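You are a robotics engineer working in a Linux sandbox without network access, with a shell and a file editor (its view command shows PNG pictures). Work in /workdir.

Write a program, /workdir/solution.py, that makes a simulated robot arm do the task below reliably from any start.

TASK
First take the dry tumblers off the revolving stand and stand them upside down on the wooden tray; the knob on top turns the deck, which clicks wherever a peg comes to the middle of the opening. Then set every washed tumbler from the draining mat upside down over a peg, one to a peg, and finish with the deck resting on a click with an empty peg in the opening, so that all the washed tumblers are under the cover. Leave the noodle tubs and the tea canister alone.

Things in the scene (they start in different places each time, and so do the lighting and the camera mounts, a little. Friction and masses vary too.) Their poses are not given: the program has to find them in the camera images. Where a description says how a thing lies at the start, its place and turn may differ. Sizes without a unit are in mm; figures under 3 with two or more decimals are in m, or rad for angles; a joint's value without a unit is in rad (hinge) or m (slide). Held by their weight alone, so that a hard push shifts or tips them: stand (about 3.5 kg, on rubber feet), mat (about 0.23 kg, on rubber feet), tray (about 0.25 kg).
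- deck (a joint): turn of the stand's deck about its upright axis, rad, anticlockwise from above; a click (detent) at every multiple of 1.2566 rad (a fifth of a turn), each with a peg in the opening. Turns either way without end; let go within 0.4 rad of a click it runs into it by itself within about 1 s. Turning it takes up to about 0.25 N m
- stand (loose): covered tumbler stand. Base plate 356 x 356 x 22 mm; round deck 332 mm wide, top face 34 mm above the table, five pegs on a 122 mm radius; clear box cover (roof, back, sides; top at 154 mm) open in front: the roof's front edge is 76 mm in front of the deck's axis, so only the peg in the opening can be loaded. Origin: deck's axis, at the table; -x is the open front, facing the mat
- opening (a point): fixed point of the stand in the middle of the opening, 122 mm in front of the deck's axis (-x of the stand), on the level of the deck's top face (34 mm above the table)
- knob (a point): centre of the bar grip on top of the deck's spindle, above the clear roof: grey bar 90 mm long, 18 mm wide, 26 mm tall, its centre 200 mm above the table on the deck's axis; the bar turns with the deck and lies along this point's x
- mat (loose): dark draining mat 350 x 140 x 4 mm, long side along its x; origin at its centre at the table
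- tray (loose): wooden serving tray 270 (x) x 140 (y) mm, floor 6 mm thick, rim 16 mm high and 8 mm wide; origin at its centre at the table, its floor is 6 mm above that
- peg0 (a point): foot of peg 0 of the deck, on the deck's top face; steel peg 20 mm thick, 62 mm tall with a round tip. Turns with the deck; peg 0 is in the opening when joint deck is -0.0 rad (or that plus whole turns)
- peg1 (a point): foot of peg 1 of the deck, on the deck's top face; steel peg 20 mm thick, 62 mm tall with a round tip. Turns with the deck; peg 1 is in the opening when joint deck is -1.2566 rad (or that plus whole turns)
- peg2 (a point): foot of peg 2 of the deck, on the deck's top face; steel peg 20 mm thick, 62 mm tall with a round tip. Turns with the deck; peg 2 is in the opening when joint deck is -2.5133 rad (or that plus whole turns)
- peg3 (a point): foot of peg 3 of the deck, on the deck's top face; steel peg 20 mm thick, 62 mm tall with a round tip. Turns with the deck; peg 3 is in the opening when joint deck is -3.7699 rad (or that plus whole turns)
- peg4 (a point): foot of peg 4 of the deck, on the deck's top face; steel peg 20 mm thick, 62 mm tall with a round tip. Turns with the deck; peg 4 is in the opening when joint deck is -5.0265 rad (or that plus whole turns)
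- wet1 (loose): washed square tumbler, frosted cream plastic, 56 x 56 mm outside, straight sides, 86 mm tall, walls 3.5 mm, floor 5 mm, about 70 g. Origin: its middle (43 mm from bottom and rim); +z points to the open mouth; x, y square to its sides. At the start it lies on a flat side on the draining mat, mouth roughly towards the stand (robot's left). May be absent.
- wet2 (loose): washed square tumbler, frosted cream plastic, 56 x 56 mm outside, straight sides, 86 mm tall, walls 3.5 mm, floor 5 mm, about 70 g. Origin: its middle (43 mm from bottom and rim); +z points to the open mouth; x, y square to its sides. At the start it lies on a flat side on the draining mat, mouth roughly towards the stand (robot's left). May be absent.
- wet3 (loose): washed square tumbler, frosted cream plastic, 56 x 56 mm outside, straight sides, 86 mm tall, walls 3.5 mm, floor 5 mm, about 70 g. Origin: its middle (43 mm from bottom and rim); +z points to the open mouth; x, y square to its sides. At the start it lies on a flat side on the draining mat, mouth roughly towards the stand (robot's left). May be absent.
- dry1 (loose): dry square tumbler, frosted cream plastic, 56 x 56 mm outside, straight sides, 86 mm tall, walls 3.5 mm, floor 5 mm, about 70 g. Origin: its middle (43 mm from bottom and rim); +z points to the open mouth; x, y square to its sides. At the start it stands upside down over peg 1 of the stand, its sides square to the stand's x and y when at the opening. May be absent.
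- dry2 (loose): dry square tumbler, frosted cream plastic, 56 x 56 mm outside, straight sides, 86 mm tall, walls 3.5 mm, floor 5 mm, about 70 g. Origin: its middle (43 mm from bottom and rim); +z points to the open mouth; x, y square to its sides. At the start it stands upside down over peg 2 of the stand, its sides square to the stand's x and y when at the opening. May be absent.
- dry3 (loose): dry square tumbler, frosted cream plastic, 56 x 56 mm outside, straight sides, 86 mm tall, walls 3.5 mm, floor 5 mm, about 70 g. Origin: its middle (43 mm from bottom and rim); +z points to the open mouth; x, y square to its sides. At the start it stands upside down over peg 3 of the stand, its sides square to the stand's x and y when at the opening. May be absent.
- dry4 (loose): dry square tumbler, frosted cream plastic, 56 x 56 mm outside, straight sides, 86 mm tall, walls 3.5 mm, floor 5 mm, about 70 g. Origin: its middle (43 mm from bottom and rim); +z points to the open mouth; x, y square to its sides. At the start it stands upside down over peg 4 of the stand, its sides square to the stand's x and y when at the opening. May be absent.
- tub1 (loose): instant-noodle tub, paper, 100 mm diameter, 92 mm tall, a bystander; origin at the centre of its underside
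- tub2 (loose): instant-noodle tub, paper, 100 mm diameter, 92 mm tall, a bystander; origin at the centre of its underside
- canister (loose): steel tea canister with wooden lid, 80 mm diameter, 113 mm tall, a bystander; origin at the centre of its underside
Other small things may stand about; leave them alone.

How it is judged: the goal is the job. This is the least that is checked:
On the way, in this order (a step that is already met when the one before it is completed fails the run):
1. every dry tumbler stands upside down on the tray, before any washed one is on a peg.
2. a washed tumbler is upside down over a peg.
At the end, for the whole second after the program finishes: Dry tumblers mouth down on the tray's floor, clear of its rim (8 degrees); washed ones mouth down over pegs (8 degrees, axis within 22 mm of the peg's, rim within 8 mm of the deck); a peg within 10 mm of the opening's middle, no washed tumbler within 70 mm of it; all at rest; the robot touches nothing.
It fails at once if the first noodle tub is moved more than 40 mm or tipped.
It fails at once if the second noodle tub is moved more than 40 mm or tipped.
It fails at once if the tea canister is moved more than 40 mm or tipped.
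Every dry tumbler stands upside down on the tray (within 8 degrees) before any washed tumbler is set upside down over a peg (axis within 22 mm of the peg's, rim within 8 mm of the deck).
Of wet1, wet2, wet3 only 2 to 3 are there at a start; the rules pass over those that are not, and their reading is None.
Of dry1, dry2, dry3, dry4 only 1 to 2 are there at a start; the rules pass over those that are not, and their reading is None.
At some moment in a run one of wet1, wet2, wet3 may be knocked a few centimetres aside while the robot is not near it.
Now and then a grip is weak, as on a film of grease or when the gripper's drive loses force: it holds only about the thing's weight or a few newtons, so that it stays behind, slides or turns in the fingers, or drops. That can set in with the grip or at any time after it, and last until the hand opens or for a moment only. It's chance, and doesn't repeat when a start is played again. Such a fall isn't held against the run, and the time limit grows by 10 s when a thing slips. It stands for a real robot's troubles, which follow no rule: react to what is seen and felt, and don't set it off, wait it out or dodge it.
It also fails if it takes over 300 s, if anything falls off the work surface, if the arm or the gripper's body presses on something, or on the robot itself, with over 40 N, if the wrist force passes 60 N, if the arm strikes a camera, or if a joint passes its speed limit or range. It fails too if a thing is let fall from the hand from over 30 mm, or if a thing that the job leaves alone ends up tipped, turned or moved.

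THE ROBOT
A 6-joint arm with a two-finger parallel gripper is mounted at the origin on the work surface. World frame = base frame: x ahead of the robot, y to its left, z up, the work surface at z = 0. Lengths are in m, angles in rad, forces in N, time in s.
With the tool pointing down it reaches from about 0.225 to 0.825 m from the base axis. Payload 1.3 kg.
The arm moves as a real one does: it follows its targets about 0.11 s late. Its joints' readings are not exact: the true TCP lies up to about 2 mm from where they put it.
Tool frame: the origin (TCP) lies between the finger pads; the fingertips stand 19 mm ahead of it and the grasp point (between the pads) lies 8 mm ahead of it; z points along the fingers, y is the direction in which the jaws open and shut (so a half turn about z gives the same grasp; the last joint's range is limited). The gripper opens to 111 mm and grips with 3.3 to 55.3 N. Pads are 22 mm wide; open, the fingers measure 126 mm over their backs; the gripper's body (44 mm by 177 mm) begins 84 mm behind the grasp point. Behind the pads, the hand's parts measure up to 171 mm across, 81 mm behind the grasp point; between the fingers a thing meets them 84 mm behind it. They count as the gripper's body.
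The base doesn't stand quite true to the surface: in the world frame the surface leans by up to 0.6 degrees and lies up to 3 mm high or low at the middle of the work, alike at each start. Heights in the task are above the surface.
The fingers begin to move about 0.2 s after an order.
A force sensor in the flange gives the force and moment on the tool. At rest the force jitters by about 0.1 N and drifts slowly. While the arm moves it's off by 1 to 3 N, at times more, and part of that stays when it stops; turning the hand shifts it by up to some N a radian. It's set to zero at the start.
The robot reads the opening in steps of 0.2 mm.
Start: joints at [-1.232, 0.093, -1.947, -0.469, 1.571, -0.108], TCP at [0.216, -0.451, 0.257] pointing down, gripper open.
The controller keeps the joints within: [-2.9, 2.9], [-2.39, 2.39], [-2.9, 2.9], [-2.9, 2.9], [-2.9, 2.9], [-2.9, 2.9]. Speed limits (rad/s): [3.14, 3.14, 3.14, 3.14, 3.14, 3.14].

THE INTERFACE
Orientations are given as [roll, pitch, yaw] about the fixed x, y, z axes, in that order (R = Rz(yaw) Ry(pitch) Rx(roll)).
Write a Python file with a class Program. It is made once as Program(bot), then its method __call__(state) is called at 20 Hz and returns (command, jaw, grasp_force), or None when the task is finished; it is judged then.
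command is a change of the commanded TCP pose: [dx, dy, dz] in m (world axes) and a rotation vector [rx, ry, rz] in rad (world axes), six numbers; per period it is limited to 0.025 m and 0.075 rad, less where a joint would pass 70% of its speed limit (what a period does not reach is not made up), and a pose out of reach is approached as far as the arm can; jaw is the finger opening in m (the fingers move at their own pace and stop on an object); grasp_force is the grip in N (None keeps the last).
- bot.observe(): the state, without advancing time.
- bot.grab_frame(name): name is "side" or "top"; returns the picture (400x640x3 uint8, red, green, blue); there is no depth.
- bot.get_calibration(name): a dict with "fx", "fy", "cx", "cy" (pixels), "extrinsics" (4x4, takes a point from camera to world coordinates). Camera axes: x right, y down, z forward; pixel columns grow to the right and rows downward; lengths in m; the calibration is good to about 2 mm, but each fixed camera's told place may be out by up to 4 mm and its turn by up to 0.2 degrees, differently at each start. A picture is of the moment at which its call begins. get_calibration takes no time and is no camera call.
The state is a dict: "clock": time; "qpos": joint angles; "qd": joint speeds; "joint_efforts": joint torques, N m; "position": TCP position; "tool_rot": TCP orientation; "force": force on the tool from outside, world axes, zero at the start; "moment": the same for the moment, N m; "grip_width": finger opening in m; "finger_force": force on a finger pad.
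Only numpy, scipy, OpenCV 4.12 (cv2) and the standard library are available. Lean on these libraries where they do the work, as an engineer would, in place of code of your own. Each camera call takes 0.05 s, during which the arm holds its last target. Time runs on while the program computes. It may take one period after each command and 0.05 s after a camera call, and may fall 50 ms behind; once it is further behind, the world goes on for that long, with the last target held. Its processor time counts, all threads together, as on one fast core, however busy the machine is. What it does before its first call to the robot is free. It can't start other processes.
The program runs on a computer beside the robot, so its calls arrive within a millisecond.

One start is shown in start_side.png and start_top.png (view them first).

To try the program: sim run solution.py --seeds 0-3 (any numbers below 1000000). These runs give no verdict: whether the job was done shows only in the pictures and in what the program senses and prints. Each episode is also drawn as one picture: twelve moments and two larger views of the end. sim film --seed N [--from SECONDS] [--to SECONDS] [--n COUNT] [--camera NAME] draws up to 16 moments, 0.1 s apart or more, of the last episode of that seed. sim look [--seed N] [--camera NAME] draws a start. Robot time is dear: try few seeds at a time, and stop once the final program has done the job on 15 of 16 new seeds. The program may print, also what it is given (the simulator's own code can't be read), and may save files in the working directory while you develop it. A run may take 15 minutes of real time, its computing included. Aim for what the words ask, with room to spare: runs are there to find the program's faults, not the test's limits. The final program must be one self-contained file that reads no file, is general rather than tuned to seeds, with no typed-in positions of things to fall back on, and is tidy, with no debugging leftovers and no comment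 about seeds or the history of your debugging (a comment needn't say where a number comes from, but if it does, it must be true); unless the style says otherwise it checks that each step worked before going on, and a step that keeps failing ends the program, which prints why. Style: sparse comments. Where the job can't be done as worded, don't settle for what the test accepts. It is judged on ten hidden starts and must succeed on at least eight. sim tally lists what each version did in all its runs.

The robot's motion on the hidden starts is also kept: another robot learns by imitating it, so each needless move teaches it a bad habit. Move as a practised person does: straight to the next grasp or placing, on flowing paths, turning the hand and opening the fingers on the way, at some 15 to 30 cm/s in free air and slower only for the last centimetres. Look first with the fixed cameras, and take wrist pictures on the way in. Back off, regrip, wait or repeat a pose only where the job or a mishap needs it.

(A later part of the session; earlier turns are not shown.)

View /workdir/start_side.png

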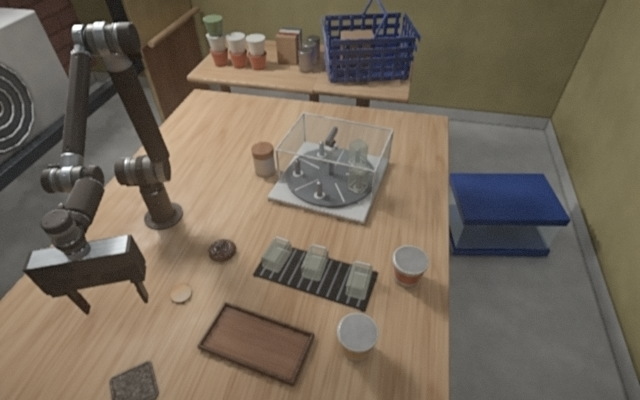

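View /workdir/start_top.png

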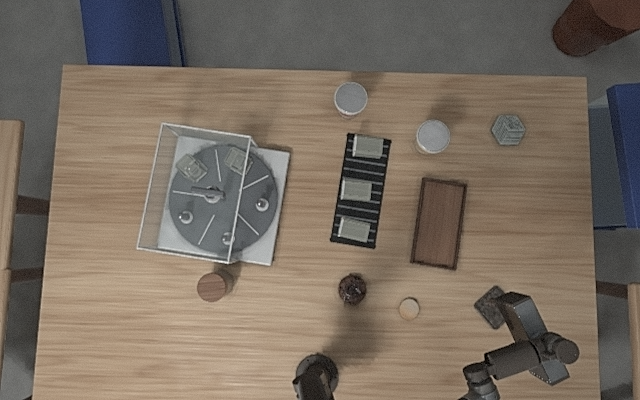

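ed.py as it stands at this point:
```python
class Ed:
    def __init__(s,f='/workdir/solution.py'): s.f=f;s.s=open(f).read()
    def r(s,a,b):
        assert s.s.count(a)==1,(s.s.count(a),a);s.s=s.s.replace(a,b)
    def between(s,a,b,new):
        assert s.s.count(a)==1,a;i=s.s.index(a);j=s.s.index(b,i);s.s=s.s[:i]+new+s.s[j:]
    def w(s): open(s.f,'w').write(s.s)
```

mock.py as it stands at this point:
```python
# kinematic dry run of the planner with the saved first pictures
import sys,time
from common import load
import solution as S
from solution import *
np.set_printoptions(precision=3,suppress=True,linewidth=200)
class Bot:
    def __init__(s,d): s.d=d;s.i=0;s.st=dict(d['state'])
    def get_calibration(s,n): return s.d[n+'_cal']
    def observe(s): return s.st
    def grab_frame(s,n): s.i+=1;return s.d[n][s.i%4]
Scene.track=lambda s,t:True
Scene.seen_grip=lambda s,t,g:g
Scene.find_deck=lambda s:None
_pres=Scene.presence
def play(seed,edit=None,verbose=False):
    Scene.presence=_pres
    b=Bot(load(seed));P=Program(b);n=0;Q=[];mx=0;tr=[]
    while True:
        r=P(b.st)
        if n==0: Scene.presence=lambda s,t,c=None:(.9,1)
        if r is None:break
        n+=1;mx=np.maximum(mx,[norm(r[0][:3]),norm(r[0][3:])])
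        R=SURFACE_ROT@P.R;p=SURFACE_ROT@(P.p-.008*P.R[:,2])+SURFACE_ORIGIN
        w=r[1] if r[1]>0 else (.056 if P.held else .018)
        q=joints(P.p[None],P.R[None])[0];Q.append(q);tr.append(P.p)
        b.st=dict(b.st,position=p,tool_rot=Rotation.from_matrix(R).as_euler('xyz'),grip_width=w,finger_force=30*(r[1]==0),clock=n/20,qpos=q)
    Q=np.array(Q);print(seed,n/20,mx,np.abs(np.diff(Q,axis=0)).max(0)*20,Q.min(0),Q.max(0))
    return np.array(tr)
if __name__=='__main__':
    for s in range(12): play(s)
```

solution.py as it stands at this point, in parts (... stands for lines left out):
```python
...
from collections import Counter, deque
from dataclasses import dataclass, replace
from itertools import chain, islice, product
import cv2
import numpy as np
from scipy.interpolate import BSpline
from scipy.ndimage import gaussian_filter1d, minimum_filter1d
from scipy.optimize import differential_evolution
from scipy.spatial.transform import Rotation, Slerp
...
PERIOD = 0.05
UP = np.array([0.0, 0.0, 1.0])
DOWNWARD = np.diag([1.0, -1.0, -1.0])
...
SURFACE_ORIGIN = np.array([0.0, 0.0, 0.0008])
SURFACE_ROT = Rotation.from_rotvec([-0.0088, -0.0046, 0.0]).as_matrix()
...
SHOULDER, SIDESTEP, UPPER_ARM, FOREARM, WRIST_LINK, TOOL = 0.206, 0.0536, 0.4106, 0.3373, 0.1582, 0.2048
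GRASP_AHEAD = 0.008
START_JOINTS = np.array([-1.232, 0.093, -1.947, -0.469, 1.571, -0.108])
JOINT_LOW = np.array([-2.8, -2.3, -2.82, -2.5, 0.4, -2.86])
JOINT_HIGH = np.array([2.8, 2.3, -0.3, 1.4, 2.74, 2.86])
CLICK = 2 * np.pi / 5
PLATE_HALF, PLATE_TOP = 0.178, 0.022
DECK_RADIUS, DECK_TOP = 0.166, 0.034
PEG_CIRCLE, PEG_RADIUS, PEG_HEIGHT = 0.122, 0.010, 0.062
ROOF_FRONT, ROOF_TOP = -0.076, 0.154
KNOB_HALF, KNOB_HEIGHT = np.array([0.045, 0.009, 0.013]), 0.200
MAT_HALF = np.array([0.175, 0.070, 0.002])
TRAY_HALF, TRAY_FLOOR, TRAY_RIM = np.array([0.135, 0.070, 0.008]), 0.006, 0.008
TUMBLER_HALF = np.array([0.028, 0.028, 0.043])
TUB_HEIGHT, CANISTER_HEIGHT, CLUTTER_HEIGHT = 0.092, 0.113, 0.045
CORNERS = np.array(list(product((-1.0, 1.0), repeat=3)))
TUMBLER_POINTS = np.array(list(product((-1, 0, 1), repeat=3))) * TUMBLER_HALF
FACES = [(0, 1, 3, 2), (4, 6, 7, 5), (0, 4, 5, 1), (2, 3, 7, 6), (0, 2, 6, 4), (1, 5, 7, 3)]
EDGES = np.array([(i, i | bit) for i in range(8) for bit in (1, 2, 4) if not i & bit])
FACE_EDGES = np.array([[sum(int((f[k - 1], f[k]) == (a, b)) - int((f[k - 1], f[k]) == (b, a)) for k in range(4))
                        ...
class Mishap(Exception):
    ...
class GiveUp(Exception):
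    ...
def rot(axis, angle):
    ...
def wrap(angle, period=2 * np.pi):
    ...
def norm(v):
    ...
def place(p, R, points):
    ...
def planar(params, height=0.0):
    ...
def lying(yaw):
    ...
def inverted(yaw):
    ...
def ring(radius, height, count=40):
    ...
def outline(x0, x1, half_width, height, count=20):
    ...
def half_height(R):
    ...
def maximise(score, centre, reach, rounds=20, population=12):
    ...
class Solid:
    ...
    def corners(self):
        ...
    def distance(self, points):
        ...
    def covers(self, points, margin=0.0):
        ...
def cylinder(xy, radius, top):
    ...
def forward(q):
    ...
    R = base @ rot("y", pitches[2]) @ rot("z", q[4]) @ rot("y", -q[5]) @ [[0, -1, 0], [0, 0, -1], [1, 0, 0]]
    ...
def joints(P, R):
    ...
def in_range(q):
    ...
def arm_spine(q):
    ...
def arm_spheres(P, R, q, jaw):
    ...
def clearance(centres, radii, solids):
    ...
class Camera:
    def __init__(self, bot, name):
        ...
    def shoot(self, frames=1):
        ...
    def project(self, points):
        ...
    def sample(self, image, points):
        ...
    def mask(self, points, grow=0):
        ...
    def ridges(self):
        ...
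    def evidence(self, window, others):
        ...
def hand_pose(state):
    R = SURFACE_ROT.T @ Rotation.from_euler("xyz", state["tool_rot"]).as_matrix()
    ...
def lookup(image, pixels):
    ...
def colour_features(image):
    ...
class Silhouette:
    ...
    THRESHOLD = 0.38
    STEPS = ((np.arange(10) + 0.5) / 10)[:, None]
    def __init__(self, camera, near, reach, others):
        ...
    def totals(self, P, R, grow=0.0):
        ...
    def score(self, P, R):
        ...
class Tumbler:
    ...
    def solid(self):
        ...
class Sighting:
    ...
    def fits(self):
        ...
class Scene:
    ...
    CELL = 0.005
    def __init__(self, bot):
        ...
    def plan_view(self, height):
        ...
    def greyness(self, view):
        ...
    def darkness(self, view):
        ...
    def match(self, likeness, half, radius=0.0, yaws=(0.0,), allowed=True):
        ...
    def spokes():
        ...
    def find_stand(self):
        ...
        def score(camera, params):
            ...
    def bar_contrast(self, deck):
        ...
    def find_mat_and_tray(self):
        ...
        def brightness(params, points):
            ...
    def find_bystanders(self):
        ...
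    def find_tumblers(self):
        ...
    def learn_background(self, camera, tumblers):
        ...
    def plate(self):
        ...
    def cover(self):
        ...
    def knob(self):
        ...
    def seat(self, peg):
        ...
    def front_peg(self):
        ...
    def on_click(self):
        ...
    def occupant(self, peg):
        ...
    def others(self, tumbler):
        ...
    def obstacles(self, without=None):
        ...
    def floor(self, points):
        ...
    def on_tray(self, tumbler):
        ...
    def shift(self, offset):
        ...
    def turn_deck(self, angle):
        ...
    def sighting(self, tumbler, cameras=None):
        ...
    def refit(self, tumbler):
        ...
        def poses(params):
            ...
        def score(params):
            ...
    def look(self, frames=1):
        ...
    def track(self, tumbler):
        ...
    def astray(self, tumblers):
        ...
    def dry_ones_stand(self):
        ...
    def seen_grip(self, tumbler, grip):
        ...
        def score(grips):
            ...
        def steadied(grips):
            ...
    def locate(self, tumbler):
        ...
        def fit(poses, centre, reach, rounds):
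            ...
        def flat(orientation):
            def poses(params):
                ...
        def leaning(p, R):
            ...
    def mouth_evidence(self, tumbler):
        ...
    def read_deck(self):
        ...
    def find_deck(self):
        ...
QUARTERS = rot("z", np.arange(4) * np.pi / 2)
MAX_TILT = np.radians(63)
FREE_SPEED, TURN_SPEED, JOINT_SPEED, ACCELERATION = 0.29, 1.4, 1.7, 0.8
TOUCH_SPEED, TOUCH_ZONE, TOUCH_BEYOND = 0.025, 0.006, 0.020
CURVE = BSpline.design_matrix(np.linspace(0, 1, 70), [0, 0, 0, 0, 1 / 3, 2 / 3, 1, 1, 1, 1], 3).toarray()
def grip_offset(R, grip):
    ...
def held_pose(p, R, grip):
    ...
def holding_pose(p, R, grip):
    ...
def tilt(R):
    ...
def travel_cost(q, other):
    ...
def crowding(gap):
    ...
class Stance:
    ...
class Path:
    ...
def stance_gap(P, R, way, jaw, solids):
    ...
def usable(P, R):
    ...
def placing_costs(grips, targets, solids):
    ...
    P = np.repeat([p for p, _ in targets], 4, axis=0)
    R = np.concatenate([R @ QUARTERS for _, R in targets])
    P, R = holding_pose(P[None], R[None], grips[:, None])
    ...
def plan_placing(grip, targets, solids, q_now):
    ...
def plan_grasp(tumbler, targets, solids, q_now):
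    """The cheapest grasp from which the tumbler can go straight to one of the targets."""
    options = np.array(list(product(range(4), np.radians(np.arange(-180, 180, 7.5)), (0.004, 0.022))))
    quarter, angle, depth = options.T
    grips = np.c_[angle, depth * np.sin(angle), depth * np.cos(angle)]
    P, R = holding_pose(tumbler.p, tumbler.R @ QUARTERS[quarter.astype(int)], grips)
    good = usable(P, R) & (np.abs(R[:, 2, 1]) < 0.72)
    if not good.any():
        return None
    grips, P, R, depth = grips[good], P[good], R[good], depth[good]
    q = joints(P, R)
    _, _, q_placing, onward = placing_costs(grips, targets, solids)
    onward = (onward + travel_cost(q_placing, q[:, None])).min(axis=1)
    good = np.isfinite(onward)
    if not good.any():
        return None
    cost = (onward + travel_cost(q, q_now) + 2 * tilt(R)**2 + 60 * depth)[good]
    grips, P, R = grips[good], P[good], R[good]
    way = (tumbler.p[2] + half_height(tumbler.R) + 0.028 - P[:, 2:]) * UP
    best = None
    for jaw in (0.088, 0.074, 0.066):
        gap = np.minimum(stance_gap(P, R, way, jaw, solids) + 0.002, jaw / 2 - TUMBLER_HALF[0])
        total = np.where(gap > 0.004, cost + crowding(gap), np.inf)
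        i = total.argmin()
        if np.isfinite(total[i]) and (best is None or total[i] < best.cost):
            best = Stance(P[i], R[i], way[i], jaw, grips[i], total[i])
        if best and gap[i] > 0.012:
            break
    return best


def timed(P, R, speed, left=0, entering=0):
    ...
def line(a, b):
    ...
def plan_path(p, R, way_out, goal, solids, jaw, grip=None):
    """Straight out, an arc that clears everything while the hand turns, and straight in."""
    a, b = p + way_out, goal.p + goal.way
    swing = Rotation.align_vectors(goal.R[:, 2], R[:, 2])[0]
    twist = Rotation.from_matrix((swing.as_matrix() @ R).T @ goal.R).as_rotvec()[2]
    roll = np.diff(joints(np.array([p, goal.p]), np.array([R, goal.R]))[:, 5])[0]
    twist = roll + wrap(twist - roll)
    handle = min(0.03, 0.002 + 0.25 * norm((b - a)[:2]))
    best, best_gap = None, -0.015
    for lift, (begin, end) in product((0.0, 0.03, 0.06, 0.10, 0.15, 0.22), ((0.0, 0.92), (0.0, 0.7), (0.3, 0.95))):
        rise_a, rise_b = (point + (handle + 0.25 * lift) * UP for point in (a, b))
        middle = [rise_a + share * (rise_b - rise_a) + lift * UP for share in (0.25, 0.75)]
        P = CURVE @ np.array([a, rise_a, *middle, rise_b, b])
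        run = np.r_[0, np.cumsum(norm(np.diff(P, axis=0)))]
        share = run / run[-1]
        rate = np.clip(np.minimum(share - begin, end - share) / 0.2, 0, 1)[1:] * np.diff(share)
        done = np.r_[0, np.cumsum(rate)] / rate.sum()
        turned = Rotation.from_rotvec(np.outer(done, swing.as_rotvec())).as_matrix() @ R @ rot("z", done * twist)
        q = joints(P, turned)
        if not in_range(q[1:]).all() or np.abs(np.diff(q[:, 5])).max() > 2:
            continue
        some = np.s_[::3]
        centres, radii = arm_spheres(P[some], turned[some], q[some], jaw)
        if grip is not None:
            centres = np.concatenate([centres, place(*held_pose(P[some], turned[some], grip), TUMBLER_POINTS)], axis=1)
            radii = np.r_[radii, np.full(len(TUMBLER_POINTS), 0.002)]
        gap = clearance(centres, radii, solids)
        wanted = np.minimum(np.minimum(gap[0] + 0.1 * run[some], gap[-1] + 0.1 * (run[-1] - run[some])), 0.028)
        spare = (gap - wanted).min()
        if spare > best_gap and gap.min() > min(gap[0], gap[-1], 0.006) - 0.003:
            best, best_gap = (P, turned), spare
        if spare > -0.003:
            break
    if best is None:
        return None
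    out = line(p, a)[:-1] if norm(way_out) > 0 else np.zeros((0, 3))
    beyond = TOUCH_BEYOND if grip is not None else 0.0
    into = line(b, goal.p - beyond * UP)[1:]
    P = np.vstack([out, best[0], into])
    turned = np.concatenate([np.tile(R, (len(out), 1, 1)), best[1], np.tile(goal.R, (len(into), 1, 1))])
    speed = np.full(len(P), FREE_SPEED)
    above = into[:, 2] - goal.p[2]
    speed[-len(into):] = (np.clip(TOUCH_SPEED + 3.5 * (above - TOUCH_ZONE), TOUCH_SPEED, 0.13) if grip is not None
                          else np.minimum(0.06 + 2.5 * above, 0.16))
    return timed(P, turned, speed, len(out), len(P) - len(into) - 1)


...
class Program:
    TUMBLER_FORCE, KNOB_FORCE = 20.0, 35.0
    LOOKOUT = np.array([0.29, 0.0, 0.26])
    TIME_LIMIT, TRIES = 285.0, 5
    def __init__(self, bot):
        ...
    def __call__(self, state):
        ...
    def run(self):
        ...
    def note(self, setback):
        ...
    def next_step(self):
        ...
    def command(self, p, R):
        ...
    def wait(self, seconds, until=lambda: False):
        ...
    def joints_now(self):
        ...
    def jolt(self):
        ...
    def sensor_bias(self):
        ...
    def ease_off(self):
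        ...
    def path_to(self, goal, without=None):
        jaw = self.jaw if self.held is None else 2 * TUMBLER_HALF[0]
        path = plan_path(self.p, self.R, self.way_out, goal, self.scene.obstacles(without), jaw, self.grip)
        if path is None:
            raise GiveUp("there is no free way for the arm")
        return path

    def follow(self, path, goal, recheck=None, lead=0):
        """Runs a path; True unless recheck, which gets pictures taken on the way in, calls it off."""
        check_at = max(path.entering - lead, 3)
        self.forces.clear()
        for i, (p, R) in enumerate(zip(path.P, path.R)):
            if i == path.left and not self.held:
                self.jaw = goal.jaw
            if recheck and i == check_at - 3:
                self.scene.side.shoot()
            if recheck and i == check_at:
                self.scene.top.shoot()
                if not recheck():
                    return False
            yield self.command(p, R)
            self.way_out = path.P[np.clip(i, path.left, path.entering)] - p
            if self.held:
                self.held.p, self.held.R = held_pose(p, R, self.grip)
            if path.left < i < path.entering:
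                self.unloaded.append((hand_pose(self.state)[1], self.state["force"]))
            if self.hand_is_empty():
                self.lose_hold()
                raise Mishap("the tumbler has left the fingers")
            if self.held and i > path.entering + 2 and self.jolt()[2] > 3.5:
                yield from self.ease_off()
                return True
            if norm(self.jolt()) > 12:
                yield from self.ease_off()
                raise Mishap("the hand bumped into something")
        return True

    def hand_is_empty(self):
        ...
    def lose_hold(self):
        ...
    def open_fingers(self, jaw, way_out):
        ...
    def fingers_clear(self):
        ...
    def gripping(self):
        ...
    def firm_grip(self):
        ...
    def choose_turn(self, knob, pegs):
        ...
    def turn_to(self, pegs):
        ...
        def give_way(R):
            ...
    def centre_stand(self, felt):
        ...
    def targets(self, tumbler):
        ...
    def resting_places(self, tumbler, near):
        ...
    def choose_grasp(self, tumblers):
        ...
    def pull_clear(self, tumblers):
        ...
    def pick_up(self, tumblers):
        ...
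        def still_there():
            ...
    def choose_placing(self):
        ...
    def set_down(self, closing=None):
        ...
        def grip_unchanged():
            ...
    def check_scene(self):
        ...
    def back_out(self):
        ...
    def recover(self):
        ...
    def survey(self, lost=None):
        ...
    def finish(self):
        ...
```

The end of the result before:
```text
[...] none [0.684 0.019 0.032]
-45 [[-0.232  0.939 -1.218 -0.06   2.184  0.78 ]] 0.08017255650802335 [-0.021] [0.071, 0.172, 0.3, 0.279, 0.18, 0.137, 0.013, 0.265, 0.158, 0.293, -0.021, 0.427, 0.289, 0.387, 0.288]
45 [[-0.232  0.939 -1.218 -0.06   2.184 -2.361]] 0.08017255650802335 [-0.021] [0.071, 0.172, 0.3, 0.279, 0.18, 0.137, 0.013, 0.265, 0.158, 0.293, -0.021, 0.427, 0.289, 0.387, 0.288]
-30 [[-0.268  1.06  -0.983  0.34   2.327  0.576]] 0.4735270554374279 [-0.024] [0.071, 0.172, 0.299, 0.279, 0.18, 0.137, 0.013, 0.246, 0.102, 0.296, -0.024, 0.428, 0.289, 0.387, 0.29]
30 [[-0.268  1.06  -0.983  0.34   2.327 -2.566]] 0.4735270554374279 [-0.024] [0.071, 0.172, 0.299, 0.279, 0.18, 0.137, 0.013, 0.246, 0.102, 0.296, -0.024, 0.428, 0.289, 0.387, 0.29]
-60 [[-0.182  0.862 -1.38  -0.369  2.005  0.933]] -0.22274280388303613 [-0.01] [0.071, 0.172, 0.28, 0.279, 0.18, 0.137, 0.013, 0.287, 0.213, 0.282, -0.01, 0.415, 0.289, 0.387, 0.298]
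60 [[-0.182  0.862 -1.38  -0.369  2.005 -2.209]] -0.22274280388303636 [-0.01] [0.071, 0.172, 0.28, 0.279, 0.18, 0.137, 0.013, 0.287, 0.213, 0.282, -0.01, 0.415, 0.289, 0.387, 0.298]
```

```bash
cd /workdir; python3 - <<'E'
from ed import Ed
e=Ed()
e.between("    options = np.array(list(product(range(4), np.radians","    P, R = holding_pose(tumbler.p",'''    # The pads go on the centre of mass, or nearer the bottom or the hand's side where room is short.
    spots = [(0.004, 0.0), (0.022, 0.0), (0.004, 0.016)]
    quarter, angle, depth, rise = np.array([(quarter, angle, *spot) for quarter, angle, spot in
                                            product(range(4), np.radians(np.arange(-180, 180, 7.5)), spots)]).T
    sin, cos = np.sin(angle), np.cos(angle)
    grips = np.c_[angle, depth * sin - rise * np.sign(sin) * cos, depth * cos + rise * np.abs(sin)]
''')
e.r("    grips, P, R, depth = grips[good], P[good], R[good], depth[good]\n","    grips, P, R = grips[good], P[good], R[good]\n")
e.r("2 * tilt(R)**2 + 60 * depth)","2 * tilt(R)**2 + 70 * norm(grips[:, 1:]))")
e.r("    for lift, (begin, end) in product((0.0, 0.03, 0.06, 0.10, 0.15, 0.22), ((0.0, 0.92), (0.0, 0.7), (0.3, 0.95))):\n",'''    lifts, turning_spans = (0.0, 0.03, 0.06, 0.10, 0.15, 0.22), ((0.0, 0.92), (0.0, 0.7), (0.3, 0.95))
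    for righting, lift, (begin, end) in product((0.0, 0.5), lifts, turning_spans):
''')
e.r('''        q = joints(P, turned)
''','''        upright = np.cross(turned[:, :, 2], -UP) * righting * np.sin(np.pi * done)[:, None]
        turned = Rotation.from_rotvec(upright).as_matrix() @ turned
        q = joints(P, turned)
''')
e.w()
E
for i in 0 1 2 3; do (OMP_NUM_THREADS=1 timeout 1500 python3 mock2.py $((1000+i*60)) $((1000+i*60+60)); OMP_NUM_THREADS=1 python3 mock2.py $((i*40)) $((i*40+40))) > m$i.txt 2>&1 & done; wait; cat m?.txt | cut -c1-170 | grep -v "Done\|too close"; grep -h "extra=1" m?.txt | cut -c1-90
sed -i 's/_pres=Scene.presence/Scene.read_deck=lambda s:None/; /Scene.presence/d' mock.py; python3 mock.py | grep -v Done | cut -c1-90
```

```text
bad 0
bad 0
bad 0
bad 0
bad 0
bad 0
1204 knock washed=True [ 0.784 -0.151  0.028] yaw 92 floor 0.0 t=13.95 extra=0 cpu 0.1 Stopped: there is no free way for the arm.
bad 1
bad 0
1217 knock washed=True [ 0.534 -0.064  0.032] yaw 72 floor 0.004 t=38.95 extra=1 cpu 1.1 D
1233 knock washed=True [0.731 0.001 0.032] yaw 110 floor 0.004 t=37.8 extra=1 cpu 0.1 Done
0 59.4 [0.014 0.07 ] [0.767 1.032 1.246 1.676 1.245 1.593] [-1.23  -0.242 -2.407 -2.176  1
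1 47.05 [0.015 0.07 ] [0.717 0.594 0.657 0.8   1.146 1.638] [-1.23  -0.179 -2.129 -1.104  
2 35.25 [0.014 0.07 ] [0.806 0.909 1.236 1.648 1.364 1.354] [-1.23  -0.24  -2.361 -1.801  
3 48.0 [0.014 0.07 ] [0.798 0.827 0.695 0.945 0.775 1.641] [-1.23  -0.281 -2.337 -1.494  1
4 35.4 [0.015 0.07 ] [0.736 0.781 1.188 1.571 1.438 1.607] [-1.23  -0.159 -2.216 -1.629  1
5 47.95 [0.015 0.07 ] [0.725 0.728 0.734 0.818 0.772 1.61 ] [-1.23  -0.179 -2.325 -1.48   
6 47.1 [0.015 0.07 ] [0.76  0.824 1.056 1.224 1.135 1.475] [-1.23  -0.236 -2.292 -1.537  1
7 58.25 [0.015 0.07 ] [0.826 0.859 1.226 1.645 1.113 1.593] [-1.23  -0.249 -2.331 -1.757  
8 34.95 [0.014 0.07 ] [0.775 0.708 0.858 1.046 1.431 1.667] [-1.23  -0.245 -2.223 -1.197  
9 47.0 [0.014 0.07 ] [0.754 0.66  0.903 0.98  1.119 1.466] [-1.23  -0.225 -2.163 -1.221  1
10 35.3 [0.014 0.07 ] [0.719 0.797 1.137 1.394 1.174 1.373] [-1.23  -0.179 -2.192 -1.682  
11 49.4 [0.014 0.07 ] [0.813 1.103 1.223 1.685 1.102 1.588] [-1.23  -0.302 -2.49  -2.22
```

```bash
cd /workdir; python3 - <<'E'
from ed import Ed
e=Ed()
e.between("        path = plan_path(self.p","    def follow",'''        for way_out in (self.way_out, self.way_out + 0.09 * UP):
            if path := plan_path(self.p, self.R, way_out, goal, self.scene.obstacles(without), jaw, self.grip):
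                return path
        raise GiveUp("there is no free way for the arm")

''')
e.w()
E
python3 mock2.py 1204 1205; awk 'length>120' solution.py; python3 -m pyflakes solution.py 2>/dev/null; grep -n "dbg" solution.py; sed -n '1,/^class Program/p' solution.py
```

```text
bad 0
"""Unload the dry tumblers from a revolving stand and load the washed ones.

All poses are in the frame of the work surface. A hand pose is that of the grasp point.
"""
from collections import Counter, deque
from dataclasses import dataclass, replace
from itertools import chain, islice, product

import cv2
import numpy as np
from scipy.interpolate import BSpline
from scipy.ndimage import gaussian_filter1d, minimum_filter1d
from scipy.optimize import differential_evolution
from scipy.spatial.transform import Rotation, Slerp

cv2.setNumThreads(1)

PERIOD = 0.05
UP = np.array([0.0, 0.0, 1.0])
DOWNWARD = np.diag([1.0, -1.0, -1.0])

# The work surface in the base frame, measured by touching it with the fingertips.
SURFACE_ORIGIN = np.array([0.0, 0.0, 0.0008])
SURFACE_ROT = Rotation.from_rotvec([-0.0088, -0.0046, 0.0]).as_matrix()

# Link lengths, fitted to the robot's joint and TCP readings.
SHOULDER, SIDESTEP, UPPER_ARM, FOREARM, WRIST_LINK, TOOL = 0.206, 0.0536, 0.4106, 0.3373, 0.1582, 0.2048
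GRASP_AHEAD = 0.008
START_JOINTS = np.array([-1.232, 0.093, -1.947, -0.469, 1.571, -0.108])
JOINT_LOW = np.array([-2.8, -2.3, -2.82, -2.5, 0.4, -2.86])
JOINT_HIGH = np.array([2.8, 2.3, -0.3, 1.4, 2.74, 2.86])

CLICK = 2 * np.pi / 5
PLATE_HALF, PLATE_TOP = 0.178, 0.022
DECK_RADIUS, DECK_TOP = 0.166, 0.034
PEG_CIRCLE, PEG_RADIUS, PEG_HEIGHT = 0.122, 0.010, 0.062
ROOF_FRONT, ROOF_TOP = -0.076, 0.154
KNOB_HALF, KNOB_HEIGHT = np.array([0.045, 0.009, 0.013]), 0.200
MAT_HALF = np.array([0.175, 0.070, 0.002])
TRAY_HALF, TRAY_FLOOR, TRAY_RIM = np.array([0.135, 0.070, 0.008]), 0.006, 0.008
TUMBLER_HALF = np.array([0.028, 0.028, 0.043])
TUB_HEIGHT, CANISTER_HEIGHT, CLUTTER_HEIGHT = 0.092, 0.113, 0.045

CORNERS = np.array(list(product((-1.0, 1.0), repeat=3)))
TUMBLER_POINTS = np.array(list(product((-1, 0, 1), repeat=3))) * TUMBLER_HALF
FACES = [(0, 1, 3, 2), (4, 6, 7, 5), (0, 4, 5, 1), (2, 3, 7, 6), (0, 2, 6, 4), (1, 5, 7, 3)]
EDGES = np.array([(i, i | bit) for i in range(8) for bit in (1, 2, 4) if not i & bit])
FACE_EDGES = np.array([[sum(int((f[k - 1], f[k]) == (a, b)) - int((f[k - 1], f[k]) == (b, a)) for k in range(4))
                        for a, b in EDGES] for f in FACES], float)


class Mishap(Exception):
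    """A step did not work; the scene needs a fresh look."""


class GiveUp(Exception):
    """The job cannot go on."""


# ---------------------------------------------------------------- geometry

def rot(axis, angle):
    vectors = np.outer(angle, np.eye(3)["xyz".index(axis)])
    return Rotation.from_rotvec(vectors).as_matrix().reshape(*np.shape(angle), 3, 3)


def wrap(angle, period=2 * np.pi):
    return (angle + period / 2) % period - period / 2


def norm(v):
    return np.linalg.norm(v, axis=-1)


def place(p, R, points):
    """Local points of one pose or of many poses, in the outer frame."""
    return p[..., None, :] + points @ np.swapaxes(R, -1, -2)


def planar(params, height=0.0):
    """Poses from rows of (x, y, yaw)."""
    params = np.asarray(params, float)
    return params * [1, 1, 0] + height * UP, rot("z", params[..., 2])


def lying(yaw):
    """Orientation of a tumbler on its side with the mouth towards yaw."""
    return rot("z", yaw) @ rot("y", np.pi / 2)


def inverted(yaw):
    return rot("z", yaw) @ DOWNWARD


def ring(radius, height, count=40):
    angle = np.linspace(0, 2 * np.pi, count, endpoint=False)
    return np.c_[radius * np.cos(angle), radius * np.sin(angle), np.full(count, height)]


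def outline(x0, x1, half_width, height, count=20):
    corners = np.array([[x0, -half_width, height], [x1, -half_width, height],
                        [x1, half_width, height], [x0, half_width, height]])
    return np.linspace(corners, np.roll(corners, 1, axis=0), count, endpoint=False).reshape(-1, 3)


def half_height(R):
    return np.abs(R[..., 2, :]) @ TUMBLER_HALF


def maximise(score, centre, reach, rounds=20, population=12):
    """Best parameters within reach of centre; score takes one row per candidate."""
    centre, reach = np.asarray(centre, float), np.asarray(reach, float)
    result = differential_evolution(lambda x: -score(x.T), np.c_[centre - reach, centre + reach], x0=centre,
                                    maxiter=rounds, popsize=population, tol=0, polish=False, rng=0,
                                    mutation=(0.4, 0.9), recombination=0.9, vectorized=True, updating="deferred")
    return result.x, -result.fun


@dataclass
class Solid:
    """A box, optionally grown sideways by a radius, which makes cylinders too."""
    p: np.ndarray
    R: np.ndarray
    half: np.ndarray
    radius: float = 0.0

    def corners(self):
        return place(self.p, self.R, CORNERS * self.half)

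    def distance(self, points):
        d = np.abs((points - self.p) @ self.R) - self.half
        x, y, z = d[..., 0], d[..., 1], d[..., 2]
        flat = np.hypot(np.maximum(x, 0), np.maximum(y, 0)) + np.minimum(np.maximum(x, y), 0) - self.radius
        return np.hypot(np.maximum(flat, 0), np.maximum(z, 0)) + np.minimum(np.maximum(flat, z), 0)

    def covers(self, points, margin=0.0):
        level = points * [1, 1, 0] + self.p[2] * UP
        return Solid(self.p, self.R, self.half + UP, self.radius).distance(level) < margin


def cylinder(xy, radius, top):
    return Solid(np.array([xy[0], xy[1], top / 2]), np.eye(3), UP * top / 2, radius)


# ---------------------------------------------------------------- the arm's shape

def forward(q):
    """TCP pose in the base frame."""
    base = rot("z", q[0])
    pitches = np.cumsum([q[1], -q[2], q[3]])
    links = np.array([UPPER_ARM, FOREARM, WRIST_LINK])
    wrist = base @ [links @ np.sin(pitches), SIDESTEP, SHOULDER + links @ np.cos(pitches)]
    R = base @ rot("y", pitches[2]) @ rot("z", q[4]) @ rot("y", -q[5]) @ [[0, -1, 0], [0, 0, -1], [1, 0, 0]]
    return wrist + TOOL * R[:, 2], R


def joints(P, R):
    """Elbow-up joint angles for many hand poses."""
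    x, z = R[:, :, 0], R[:, :, 2]
    wrist = P - (TOOL + GRASP_AHEAD) * z
    q1 = np.arctan2(wrist[:, 1], wrist[:, 0]) - np.arcsin(SIDESTEP / np.maximum(norm(wrist[:, :2]), SIDESTEP))
    base = rot("z", q1)
    wrist, x, z = (np.einsum("nij,ni->nj", base, v) for v in (wrist, x, z))
    q5 = np.arccos(np.clip(-z[:, 1], -1, 1))
    pitch = np.arctan2(-z[:, 2], z[:, 0])
    out = wrist[:, 0] - WRIST_LINK * np.sin(pitch)
    high = wrist[:, 2] - SHOULDER - WRIST_LINK * np.cos(pitch)
    bend = np.arccos(np.clip((out**2 + high**2 - UPPER_ARM**2 - FOREARM**2) / (2 * UPPER_ARM * FOREARM), -1, 1))
    q2 = np.arctan2(out, high) - np.arctan2(FOREARM * np.sin(bend), UPPER_ARM + FOREARM * np.cos(bend))
    x = np.einsum("nij,ni->nj", rot("y", pitch) @ rot("z", q5), x)
    return np.c_[q1, q2, -bend, pitch - q2 - bend, q5, np.arctan2(-x[:, 0], x[:, 2])]


def in_range(q):
    return np.all((q > JOINT_LOW) & (q < JOINT_HIGH), axis=-1)


def arm_spine(q):
    """Points along the wrist and forearm: wrist centre, joint 4, the end of its housing, forearm end, elbow."""
    pitches = np.cumsum(q[:, 1:4] * [1, -1, 1], axis=1)
    links = np.array([UPPER_ARM, FOREARM, WRIST_LINK])
    out = np.cumsum(links * np.sin(pitches), axis=1)[:, [2, 1, 1, 1, 0]]
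    high = np.cumsum(links * np.cos(pitches), axis=1)[:, [2, 1, 1, 1, 0]] + SHOULDER
    side = np.broadcast_to(SIDESTEP - np.array([0, 0, 0.10, 0.07, 0.07]), out.shape)
    return np.stack([out, side, high], axis=-1) @ np.swapaxes(rot("z", q[:, 0]), 1, 2)


def arm_spheres(P, R, q, jaw):
    """Spheres on the fingers, the gripper's body, the wrist and the forearm."""
    finger = jaw / 2 + 0.004
    hand = np.array([(x, y, z, 0.004) for x in (-0.008, 0.008) for y in (-finger, finger)
                     for z in (0.008, -0.010, -0.030, -0.055)]
                    + [(x, y, z, 0.010) for x in (-0.018, 0.018) for y in np.linspace(-0.085, 0.085, 7)
                       for z in (-0.086, -0.150)]
                    + [(0, y, -0.115, 0.024) for y in np.linspace(-0.07, 0.07, 5)]
                    + [(0, 0, z, 0.036) for z in (-0.175, -0.245)])
    blend = np.array([[1, 0, 0, 0, 0], [0.67, 0.33, 0, 0, 0], [0.33, 0.67, 0, 0, 0], [0, 1, 0, 0, 0],
                      [0, 0.5, 0.5, 0, 0], [0, 0, 1, 0, 0], [0, 0, 0, 0.8, 0.2], [0, 0, 0, 0.6, 0.4]])
    centres = np.concatenate([place(P, R, hand[:, :3]), blend @ arm_spine(q)], axis=1)
    return centres, np.r_[hand[:, 3], np.full(len(blend), 0.042)]


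def clearance(centres, radii, solids):
    """Least gap to the surface and the solids, for each row of spheres."""
    gap = centres[..., 2] - radii
    low, high = centres.min(axis=(0, 1)), centres.max(axis=(0, 1))
    for solid in solids:
        extent = np.abs(solid.R) @ solid.half + [solid.radius, solid.radius, 0] + 0.06
        if np.all(solid.p + extent > low) and np.all(solid.p - extent < high):
            gap = np.minimum(gap, solid.distance(centres) - radii)
    return gap.min(axis=-1)


# ---------------------------------------------------------------- pictures

class Camera:
    def __init__(self, bot, name):
        self.bot, self.name = bot, name
        cal = bot.get_calibration(name)
        extrinsics = np.asarray(cal["extrinsics"])
        self.R = SURFACE_ROT.T @ extrinsics[:3, :3]
        self.p = SURFACE_ROT.T @ (extrinsics[:3, 3] - SURFACE_ORIGIN)
        self.focal, self.centre = np.array([cal["fx"], cal["fy"]]), np.array([cal["cx"], cal["cy"]])
        self.background = self.tumbler_colour = None

    def shoot(self, frames=1):
        """Takes a picture, and notes where the hand is and what the arm hides."""
        state = self.bot.observe()
        self.image = np.mean([self.bot.grab_frame(self.name) for _ in range(frames)], axis=0, dtype=np.float32)
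        self.hand = p, R = hand_pose(state)
        self.hidden = self.mask(place(p, R, CORNERS * [0.024, 0.090, 0.040] - 0.120 * UP))
        for side in (-1, 1):
            middle = [0, side * (state["grip_width"] / 2 + 0.004), -0.036]
            self.hidden |= self.mask(place(p, R, CORNERS * [0.012, 0.005, 0.048] + middle))
        spine = arm_spine(np.asarray(state["qpos"])[None])[0]
        bones = np.vstack([p - 0.17 * R[:, 2], p - 0.24 * R[:, 2], spine, SHOULDER * UP, np.zeros(3)])
        for a, b in zip(bones, bones[1:]):
            width = 0.095 * self.focal[0] / min(norm(a - self.p), norm(b - self.p))
            ends = self.project(np.array([a, b])).round().astype(int).tolist()
            cv2.line(self.hidden, ends[0], ends[1], 1, int(width))
        self.colour = colour_features(self.image)

    def project(self, points):
        local = (points - self.p) @ self.R
        return local[..., :2] / local[..., 2:] * self.focal + self.centre

    def sample(self, image, points):
        return lookup(image, self.project(points))

    def mask(self, points, grow=0):
        mask = np.zeros(self.image.shape[:2], np.uint8)
        hull = cv2.convexHull((self.project(points) * 16).round().astype(np.int32))
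        cv2.fillConvexPoly(mask, hull, 1, shift=4)
        if grow:
            cv2.polylines(mask, [hull], True, 1, 2 * grow + 1, shift=4)
        return mask

    def ridges(self):
        grey = np.log(self.image.mean(axis=2) + 20)
        return np.clip(cv2.GaussianBlur(grey, (0, 0), 0.8) - cv2.GaussianBlur(grey, (0, 0), 2.2), -0.15, 0.15)

    def evidence(self, window, others):
        """Per pixel of a window: how much it looks like a tumbler (0 to 1), and how much it can tell."""
        behind = self.background[window]
        axis, change = self.tumbler_colour - behind, self.colour[window] - behind
        contrast = np.einsum("ijk,ijk->ij", axis, axis)
        share = np.einsum("ijk,ijk->ij", axis, change) / (contrast + 1e-5)
        stray = norm(change - np.clip(share, 0, 1.1)[..., None] * axis)
        likeness = np.clip(share, 0, 1) * np.clip(2 - stray / 0.045, 0, 1)
        hidden = self.hidden.copy()
        for other in others:
            hidden |= self.mask(other.corners())
        return likeness, np.minimum(contrast / 0.07**2, 1) * (1 - hidden[window])


def hand_pose(state):
    R = SURFACE_ROT.T @ Rotation.from_euler("xyz", state["tool_rot"]).as_matrix()
    return SURFACE_ROT.T @ (state["position"] - SURFACE_ORIGIN) + GRASP_AHEAD * R[:, 2], R


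def lookup(image, pixels):
    grid = pixels.reshape(-1, pixels.shape[-2], 2).astype(np.float32)
    values = cv2.remap(image, grid, None, cv2.INTER_LINEAR, borderMode=cv2.BORDER_REPLICATE)
    return values.reshape(pixels.shape[:-1] + image.shape[2:])


def colour_features(image):
    """Log brightness (weighted down, as shadows change it), redness and yellowness."""
    red, green, blue = cv2.split(cv2.GaussianBlur(image, (0, 0), 0.7))
    grey = (red + green + blue) / 3 + 20
    return cv2.merge([0.12 * np.log(grey), (red - green) / grey, 1.5 * (green - blue) / grey])


class Silhouette:
    """Scores tumbler poses near a point in one picture, summing inside their outlines by Green's theorem."""
    THRESHOLD = 0.38
    STEPS = ((np.arange(10) + 0.5) / 10)[:, None]

    def __init__(self, camera, near, reach, others):
        self.camera = camera
        pixels = camera.project(near + CORNERS * (reach + 0.05))
        size = np.array(camera.image.shape[1::-1])
        self.origin = np.clip(pixels.min(axis=0), 0, size - 2).astype(int)
        end = np.clip(pixels.max(axis=0), self.origin + 2, size).astype(int)
        likeness, weight = camera.evidence(np.s_[self.origin[1]:end[1], self.origin[0]:end[0]], others)
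        layers = np.dstack([likeness * weight, weight, np.ones_like(weight)])
        self.running = (np.cumsum(layers, axis=1) - layers / 2).astype(np.float32)

    def totals(self, P, R, grow=0.0):
        """Summed likeness, weight and area inside the outline, which the six faces cover twice."""
        corners = CORNERS * (TUMBLER_HALF - [0.001, 0.001, 0] + grow)
        pixels = self.camera.project(place(P, R, corners)) - self.origin
        start, run = pixels[:, EDGES[:, 0]], pixels[:, EDGES[:, 1]] - pixels[:, EDGES[:, 0]]
        along = (start[:, :, None] + run[:, :, None] * self.STEPS).reshape(len(P), -1, 2)
        edges = lookup(self.running, along).reshape(len(P), 12, -1, 3).mean(axis=2) * run[..., 1:]
        faces = FACE_EDGES @ edges
        return (faces * np.sign(faces[..., 2:])).sum(axis=1) / 2

    def score(self, P, R):
        return self.totals(P, R) @ [1, -self.THRESHOLD, 0]


@dataclass(eq=False)
class Tumbler:
    washed: bool
    p: np.ndarray
    R: np.ndarray
    peg: int | None = None
    tumbled: bool = False

    def solid(self):
        return Solid(self.p, self.R, TUMBLER_HALF)


@dataclass
class Sighting:
    """Mean likeness inside a tumbler's outline and just around it, and the share of it that is in view."""
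    inside: float
    around: float
    in_view: float

    def fits(self):
        return self.inside > 0.5 and self.around < 0.2 * self.inside


class Scene:
    """What is known of the things on the table, and the means to see them."""
    CELL = 0.005

    def __init__(self, bot):
< truncated lines 352-625 >
...f self.locate(tumbler):
            in_view, toppled = self.sighting(tumbler).in_view, abs(tumbler.R[2, 2] - was.R[2, 2]) > 0.1
            if in_view > (0.8 if toppled else 0.4) and norm(tumbler.p - was.p) < 0.15:
                return True
        tumbler.p, tumbler.R, tumbler.peg = was.p, was.R, was.peg
        return False

    def astray(self, tumblers):
        """Those that cannot be tracked, even once their neighbours have been."""
        doubtful = [t for t in tumblers if not self.track(t)]
        return [t for t in doubtful if not self.track(t)]

    def dry_ones_stand(self):
        dry = [t for t in self.tumblers if not t.washed]
        return not self.astray(dry) and all(self.on_tray(t) for t in dry)

    def seen_grip(self, tumbler, grip):
        """The grip as the pictures show it; the given one, unless another fits clearly better."""
        views = [Silhouette(camera, camera.hand[0], 0.05, self.others(tumbler)) for camera in self.cameras]

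        def score(grips):
            return sum(view.score(*held_pose(*view.camera.hand, grips)) for view in views)

        def steadied(grips):
            return score(grips) - norm((grips - grip) * [8, 300, 300])

        best, value = maximise(steadied, grip, [1.0, 0.04, 0.04], rounds=18)
        change = np.abs(best - grip)
        clearly_better = value - score(grip[None])[0] > 0.08 * abs(value) + 5
        leeway = 1 if tumbler.washed else 2.5
        return best if clearly_better and max(change[0] / 0.2, norm(change[1:]) / 0.011) > leeway else grip

    def locate(self, tumbler):
        """Searches the whole table for a tumbler that fell or was knocked over."""
        others, votes = self.others(tumbler), 0
        spots = self.grid[None] + np.array([0.03, 0.05, 0.07, ROOF_TOP + 0.03])[:, None, None, None] * UP
        for camera in self.cameras:
            likeness, weight = camera.evidence(np.s_[:, :], others)
            votes = votes + camera.sample(cv2.GaussianBlur((likeness * weight).astype(np.float32), (0, 0), 4), spots)
        votes -= 0.3 * norm(spots - tumbler.p)
        votes[-1] -= ~self.cover().covers(self.grid)
        near = spots[np.unravel_index(votes.argmax(), votes.shape)]
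        views = [Silhouette(camera, near, 0.04, others) for camera in self.cameras]

        def fit(poses, centre, reach, rounds):
            params, value = maximise(lambda x: sum(view.score(*poses(x)) for view in views), centre, reach, rounds)
            return value, *poses(params)

        def flat(orientation):
            def poses(params):
                P, R = planar(params)[0], orientation(params[..., 2])
                floor = ROOF_TOP if near[2] > ROOF_TOP else self.floor(P)
                return P + (floor + half_height(R))[..., None] * UP, R
            return fit(poses, near * [1, 1, 0], [0.03, 0.03, np.pi / 2], 30)

        def leaning(p, R):
            return fit(lambda x: (p + x[..., :3], Rotation.from_rotvec(x[..., 3:]).as_matrix() @ R),
                       np.zeros(6), [0.02, 0.02, 0.025, 0.7, 0.7, 0.7], 40)

        flats = [flat(lying), flat(inverted)]
        level = max(flats, key=lambda found: found[0])
        tilted = max((leaning(*found[1:]) for found in flats), key=lambda found: found[0])
        former_axis = tumbler.R[:, 2]
        body = place(level[1] + 0.006 * UP, level[2], TUMBLER_POINTS)[None]
        could_lean = clearance(body, 0.0, self.obstacles(tumbler))[0] < 0
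        _, tumbler.p, tumbler.R = tilted if level[0] < (0.96 if could_lean else 0.9) * tilted[0] else level
        if self.mouth_evidence(tumbler) + 6 * former_axis @ tumbler.R[:, 2] < 0:
            tumbler.R = tumbler.R @ DOWNWARD
        tumbler.tumbled = True
        tumbler.peg = next((peg for peg in range(5) if tumbler.R[2, 2] < -0.97
                            and norm(tumbler.p - self.seat(peg)[0]) < 0.022), None)
        return self.sighting(tumbler).inside > 0.4

    def mouth_evidence(self, tumbler):
        """Positive if the mouth is at the supposed end: its lip shows as a thin bright line."""
        ends = np.array([[outline(-half, half, half, sign * height, 8)
                          for half, height in product((0.024, 0.027), (0.038, 0.041, 0.044))] for sign in (1, -1)])
        points, total = place(tumbler.p, tumbler.R, ends.reshape(-1, 3)), 0.0
        for camera in self.cameras:
            grey = cv2.GaussianBlur(camera.image.mean(axis=2), (0, 0), 0.6)
            lines = cv2.morphologyEx(grey, cv2.MORPH_TOPHAT, np.ones((4, 4))) * (1 - camera.hidden)
            mouth, bottom = camera.sample(lines, points).reshape(2, 6, -1).max(axis=1).mean(axis=1)
            total += mouth - bottom
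        # A lip that faces down shows only dimly through the walls.
        return total - 15 * tumbler.R[2, 2]

    def read_deck(self):
        """Corrects the deck's angle from its lines, which repeat at every click."""
        ridges = {camera: camera.ridges() * (1 - camera.hidden) for camera in self.cameras}
        angles = np.linspace(-CLICK / 2, CLICK / 2, 72, endpoint=False)
        points = place(self.stand, rot("z", self.stand_yaw + angles), self.spokes())
        off_click = angles[sum(camera.sample(ridges[camera], points).sum(axis=1) for camera in self.cameras).argmax()]
        self.turn_deck(wrap((off_click if abs(off_click) > 0.06 else 0.0) - self.deck, CLICK))

    def find_deck(self):
        """The deck's angle after a failed turn; the tumblers and the knob tell the clicks apart."""
        self.read_deck()
        fits = []
        for step in range(5):
            loaded = sum(self.sighting(t).inside for t in self.tumblers if t.peg is not None)
            fits.append(loaded + 4 * self.bar_contrast(self.deck) + 0.05 * (step == 0))
            self.turn_deck(CLICK)
        self.turn_deck(np.argmax(fits) * CLICK)


# ---------------------------------------------------------------- planning
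# A grip is (angle, x, z): the tumbler's turn about the jaw axis, and its middle in the hand's frame.

QUARTERS = rot("z", np.arange(4) * np.pi / 2)
MAX_TILT = np.radians(63)
FREE_SPEED, TURN_SPEED, JOINT_SPEED, ACCELERATION = 0.29, 1.4, 1.7, 0.8
TOUCH_SPEED, TOUCH_ZONE, TOUCH_BEYOND = 0.025, 0.006, 0.020
CURVE = BSpline.design_matrix(np.linspace(0, 1, 70), [0, 0, 0, 0, 1 / 3, 2 / 3, 1, 1, 1, 1], 3).toarray()


def grip_offset(R, grip):
    return grip[..., 1:2] * R[..., 0] + grip[..., 2:] * R[..., 2]


def held_pose(p, R, grip):
    return p + grip_offset(R, grip), R @ rot("y", grip[..., 0])


def holding_pose(p, R, grip):
    hand = R @ rot("y", -grip[..., 0])
    return p - grip_offset(hand, grip), hand


def tilt(R):
    return np.arccos(np.clip(-R[..., 2, 2], -1, 1))


def travel_cost(q, other):
    return np.abs(q - other) @ [1.0, 0.5, 0.5, 0.3, 0.5, 0.5]


def crowding(gap):
    return np.where(gap > 0.0, 400 * np.maximum(0.012 - gap, 0), np.inf)


@dataclass
class Stance:
    """A hand pose, with the straight way in to it, the finger opening and the grip it stands for."""
    p: np.ndarray
    R: np.ndarray
    way: np.ndarray
    jaw: float
    grip: np.ndarray | None = None
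    cost: float = 0.0


@dataclass
class Path:
    """Hand poses, one per period; the part between left and entering is the curve through free air."""
    P: np.ndarray
    R: np.ndarray
    left: int
    entering: int


def stance_gap(P, R, way, jaw, solids):
    gaps = []
    for share in (0.0, 0.5, 1.0):
        raised = P + share * way
        gaps.append(clearance(*arm_spheres(raised, R, joints(raised, R), jaw), solids))
    return np.min(gaps, axis=0)


def usable(P, R):
    return (tilt(R) < MAX_TILT) & in_range(joints(P, R)) & in_range(joints(P + 0.07 * UP, R))


def placing_costs(grips, targets, solids):
    """Hand poses and costs for each grip and each target pose, turned about its axis by quarters."""
    P = np.repeat([p for p, _ in targets], 4, axis=0)
    R = np.concatenate([R @ QUARTERS for _, R in targets])
    P, R = holding_pose(P[None], R[None], grips[:, None])
    shape, P, R = P.shape[:2], P.reshape(-1, 3), R.reshape(-1, 3, 3)
    cost, good = np.full(len(P), np.inf), usable(P, R) & (np.abs(R[:, 2, 1]) < 0.1)
    if good.any():
        cost[good] = crowding(stance_gap(P[good], R[good], 0.07 * UP, 0.076, solids)) + 2 * tilt(R[good])**2
    return P.reshape(*shape, 3), R.reshape(*shape, 3, 3), joints(P, R).reshape(*shape, 6), cost.reshape(shape)


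def plan_placing(grip, targets, solids, q_now):
    P, R, q, cost = (a[0] for a in placing_costs(grip[None], targets, solids))
    cost = cost + travel_cost(q, q_now)
    best = cost.argmin()
    return Stance(P[best], R[best], 0.03 * UP, 0.076, grip, cost[best]) if np.isfinite(cost[best]) else None


def plan_grasp(tumbler, targets, solids, q_now):
    """The cheapest grasp from which the tumbler can go straight to one of the targets."""
    # The pads go on the centre of mass, or nearer the bottom or the hand's side where room is short.
    spots = [(0.004, 0.0), (0.022, 0.0), (0.004, 0.016)]
    quarter, angle, depth, rise = np.array([(quarter, angle, *spot) for quarter, angle, spot in
                                            product(range(4), np.radians(np.arange(-180, 180, 7.5)), spots)]).T
    sin, cos = np.sin(angle), np.cos(angle)
    grips = np.c_[angle, depth * sin - rise * np.sign(sin) * cos, depth * cos + rise * np.abs(sin)]
    P, R = holding_pose(tumbler.p, tumbler.R @ QUARTERS[quarter.astype(int)], grips)
    good = usable(P, R) & (np.abs(R[:, 2, 1]) < 0.72)
    if not good.any():
        return None
    grips, P, R = grips[good], P[good], R[good]
    q = joints(P, R)
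    _, _, q_placing, onward = placing_costs(grips, targets, solids)
    onward = (onward + travel_cost(q_placing, q[:, None])).min(axis=1)
    good = np.isfinite(onward)
    if not good.any():
        return None
    cost = (onward + travel_cost(q, q_now) + 2 * tilt(R)**2 + 70 * norm(grips[:, 1:]))[good]
    grips, P, R = grips[good], P[good], R[good]
    way = (tumbler.p[2] + half_height(tumbler.R) + 0.028 - P[:, 2:]) * UP
    best = None
    for jaw in (0.088, 0.074, 0.066):
        gap = np.minimum(stance_gap(P, R, way, jaw, solids) + 0.002, jaw / 2 - TUMBLER_HALF[0])
        total = np.where(gap > 0.004, cost + crowding(gap), np.inf)
        i = total.argmin()
        if np.isfinite(total[i]) and (best is None or total[i] < best.cost):
            best = Stance(P[i], R[i], way[i], jaw, grips[i], total[i])
        if best and gap[i] > 0.012:
            break
    return best


def timed(P, R, speed, left=0, entering=0):
    """Resamples a path at the control rate, within the limits of speed and acceleration."""
    turns = Rotation.from_matrix(R)
    steps = np.c_[np.diff(P, axis=0), 0.15 * (turns[1:] * turns[:-1].inv()).as_rotvec()]
    length = np.maximum(norm(steps), 1e-9)
    least = np.max([norm(steps[:, :3]) / np.broadcast_to(speed, len(P))[1:], norm(steps[:, 3:]) / 0.15 / TURN_SPEED,
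                    np.abs(np.diff(joints(P, R), axis=0)).max(axis=1) / JOINT_SPEED], axis=0)
    limit = length / np.maximum(least, 1e-9)
    bend = norm(np.diff(steps / length[:, None], axis=0)) * 2 / (length[1:] + length[:-1])
    v = np.min([limit[1:], limit[:-1], np.sqrt(1.2 * ACCELERATION / np.maximum(bend, 1e-6))], axis=0)
    v = np.r_[0, gaussian_filter1d(minimum_filter1d(v, 3), 1.0), 0]
    for i in range(1, len(v)):
        v[i] = min(v[i], np.sqrt(v[i - 1]**2 + 2 * ACCELERATION * length[i - 1]))
    for i in range(len(v) - 2, -1, -1):
        v[i] = min(v[i], np.sqrt(v[i + 1]**2 + 2 * ACCELERATION * length[i]))
    t = np.r_[0, np.cumsum(2 * length / (v[1:] + v[:-1]))]
    clock = np.linspace(0, t[-1], int(t[-1] / PERIOD) + 2)[1:]
    return Path(np.column_stack([np.interp(clock, t, axis) for axis in P.T]), Slerp(t, turns)(clock).as_matrix(),
                *np.searchsorted(clock, t[[left, entering]]))


def line(a, b):
    return np.linspace(a, b, int(norm(b - a) / 0.002) + 2)


def plan_path(p, R, way_out, goal, solids, jaw, grip=None):
    """Straight out, an arc that clears everything while the hand turns, and straight in."""
    a, b = p + way_out, goal.p + goal.way
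    swing = Rotation.align_vectors(goal.R[:, 2], R[:, 2])[0]
    twist = Rotation.from_matrix((swing.as_matrix() @ R).T @ goal.R).as_rotvec()[2]
    roll = np.diff(joints(np.array([p, goal.p]), np.array([R, goal.R]))[:, 5])[0]
    twist = roll + wrap(twist - roll)
    handle = min(0.03, 0.002 + 0.25 * norm((b - a)[:2]))
    best, best_gap = None, -0.015
    lifts, turning_spans = (0.0, 0.03, 0.06, 0.10, 0.15, 0.22), ((0.0, 0.92), (0.0, 0.7), (0.3, 0.95))
    for righting, lift, (begin, end) in product((0.0, 0.5), lifts, turning_spans):
        rise_a, rise_b = (point + (handle + 0.25 * lift) * UP for point in (a, b))
        middle = [rise_a + share * (rise_b - rise_a) + lift * UP for share in (0.25, 0.75)]
        P = CURVE @ np.array([a, rise_a, *middle, rise_b, b])
        run = np.r_[0, np.cumsum(norm(np.diff(P, axis=0)))]
        share = run / run[-1]
        rate = np.clip(np.minimum(share - begin, end - share) / 0.2, 0, 1)[1:] * np.diff(share)
        done = np.r_[0, np.cumsum(rate)] / rate.sum()
        turned = Rotation.from_rotvec(np.outer(done, swing.as_rotvec())).as_matrix() @ R @ rot("z", done * twist)
        upright = np.cross(turned[:, :, 2], -UP) * righting * np.sin(np.pi * done)[:, None]
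        turned = Rotation.from_rotvec(upright).as_matrix() @ turned
        q = joints(P, turned)
        if not in_range(q[1:]).all() or np.abs(np.diff(q[:, 5])).max() > 2:
            continue
        some = np.s_[::3]
        centres, radii = arm_spheres(P[some], turned[some], q[some], jaw)
        if grip is not None:
            centres = np.concatenate([centres, place(*held_pose(P[some], turned[some], grip), TUMBLER_POINTS)], axis=1)
            radii = np.r_[radii, np.full(len(TUMBLER_POINTS), 0.002)]
        gap = clearance(centres, radii, solids)
        wanted = np.minimum(np.minimum(gap[0] + 0.1 * run[some], gap[-1] + 0.1 * (run[-1] - run[some])), 0.028)
        spare = (gap - wanted).min()
        if spare > best_gap and gap.min() > min(gap[0], gap[-1], 0.006) - 0.003:
            best, best_gap = (P, turned), spare
        if spare > -0.003:
            break
    if best is None:
        return None
    out = line(p, a)[:-1] if norm(way_out) > 0 else np.zeros((0, 3))
    beyond = TOUCH_BEYOND if grip is not None else 0.0
    into = line(b, goal.p - beyond * UP)[1:]
    P = np.vstack([out, best[0], into])
    turned = np.concatenate([np.tile(R, (len(out), 1, 1)), best[1], np.tile(goal.R, (len(into), 1, 1))])
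    speed = np.full(len(P), FREE_SPEED)
    above = into[:, 2] - goal.p[2]
    speed[-len(into):] = (np.clip(TOUCH_SPEED + 3.5 * (above - TOUCH_ZONE), TOUCH_SPEED, 0.13) if grip is not None
                          else np.minimum(0.06 + 2.5 * above, 0.16))
    return timed(P, turned, speed, len(out), len(P) - len(into) - 1)


# ---------------------------------------------------------------- the job

class Program:
```

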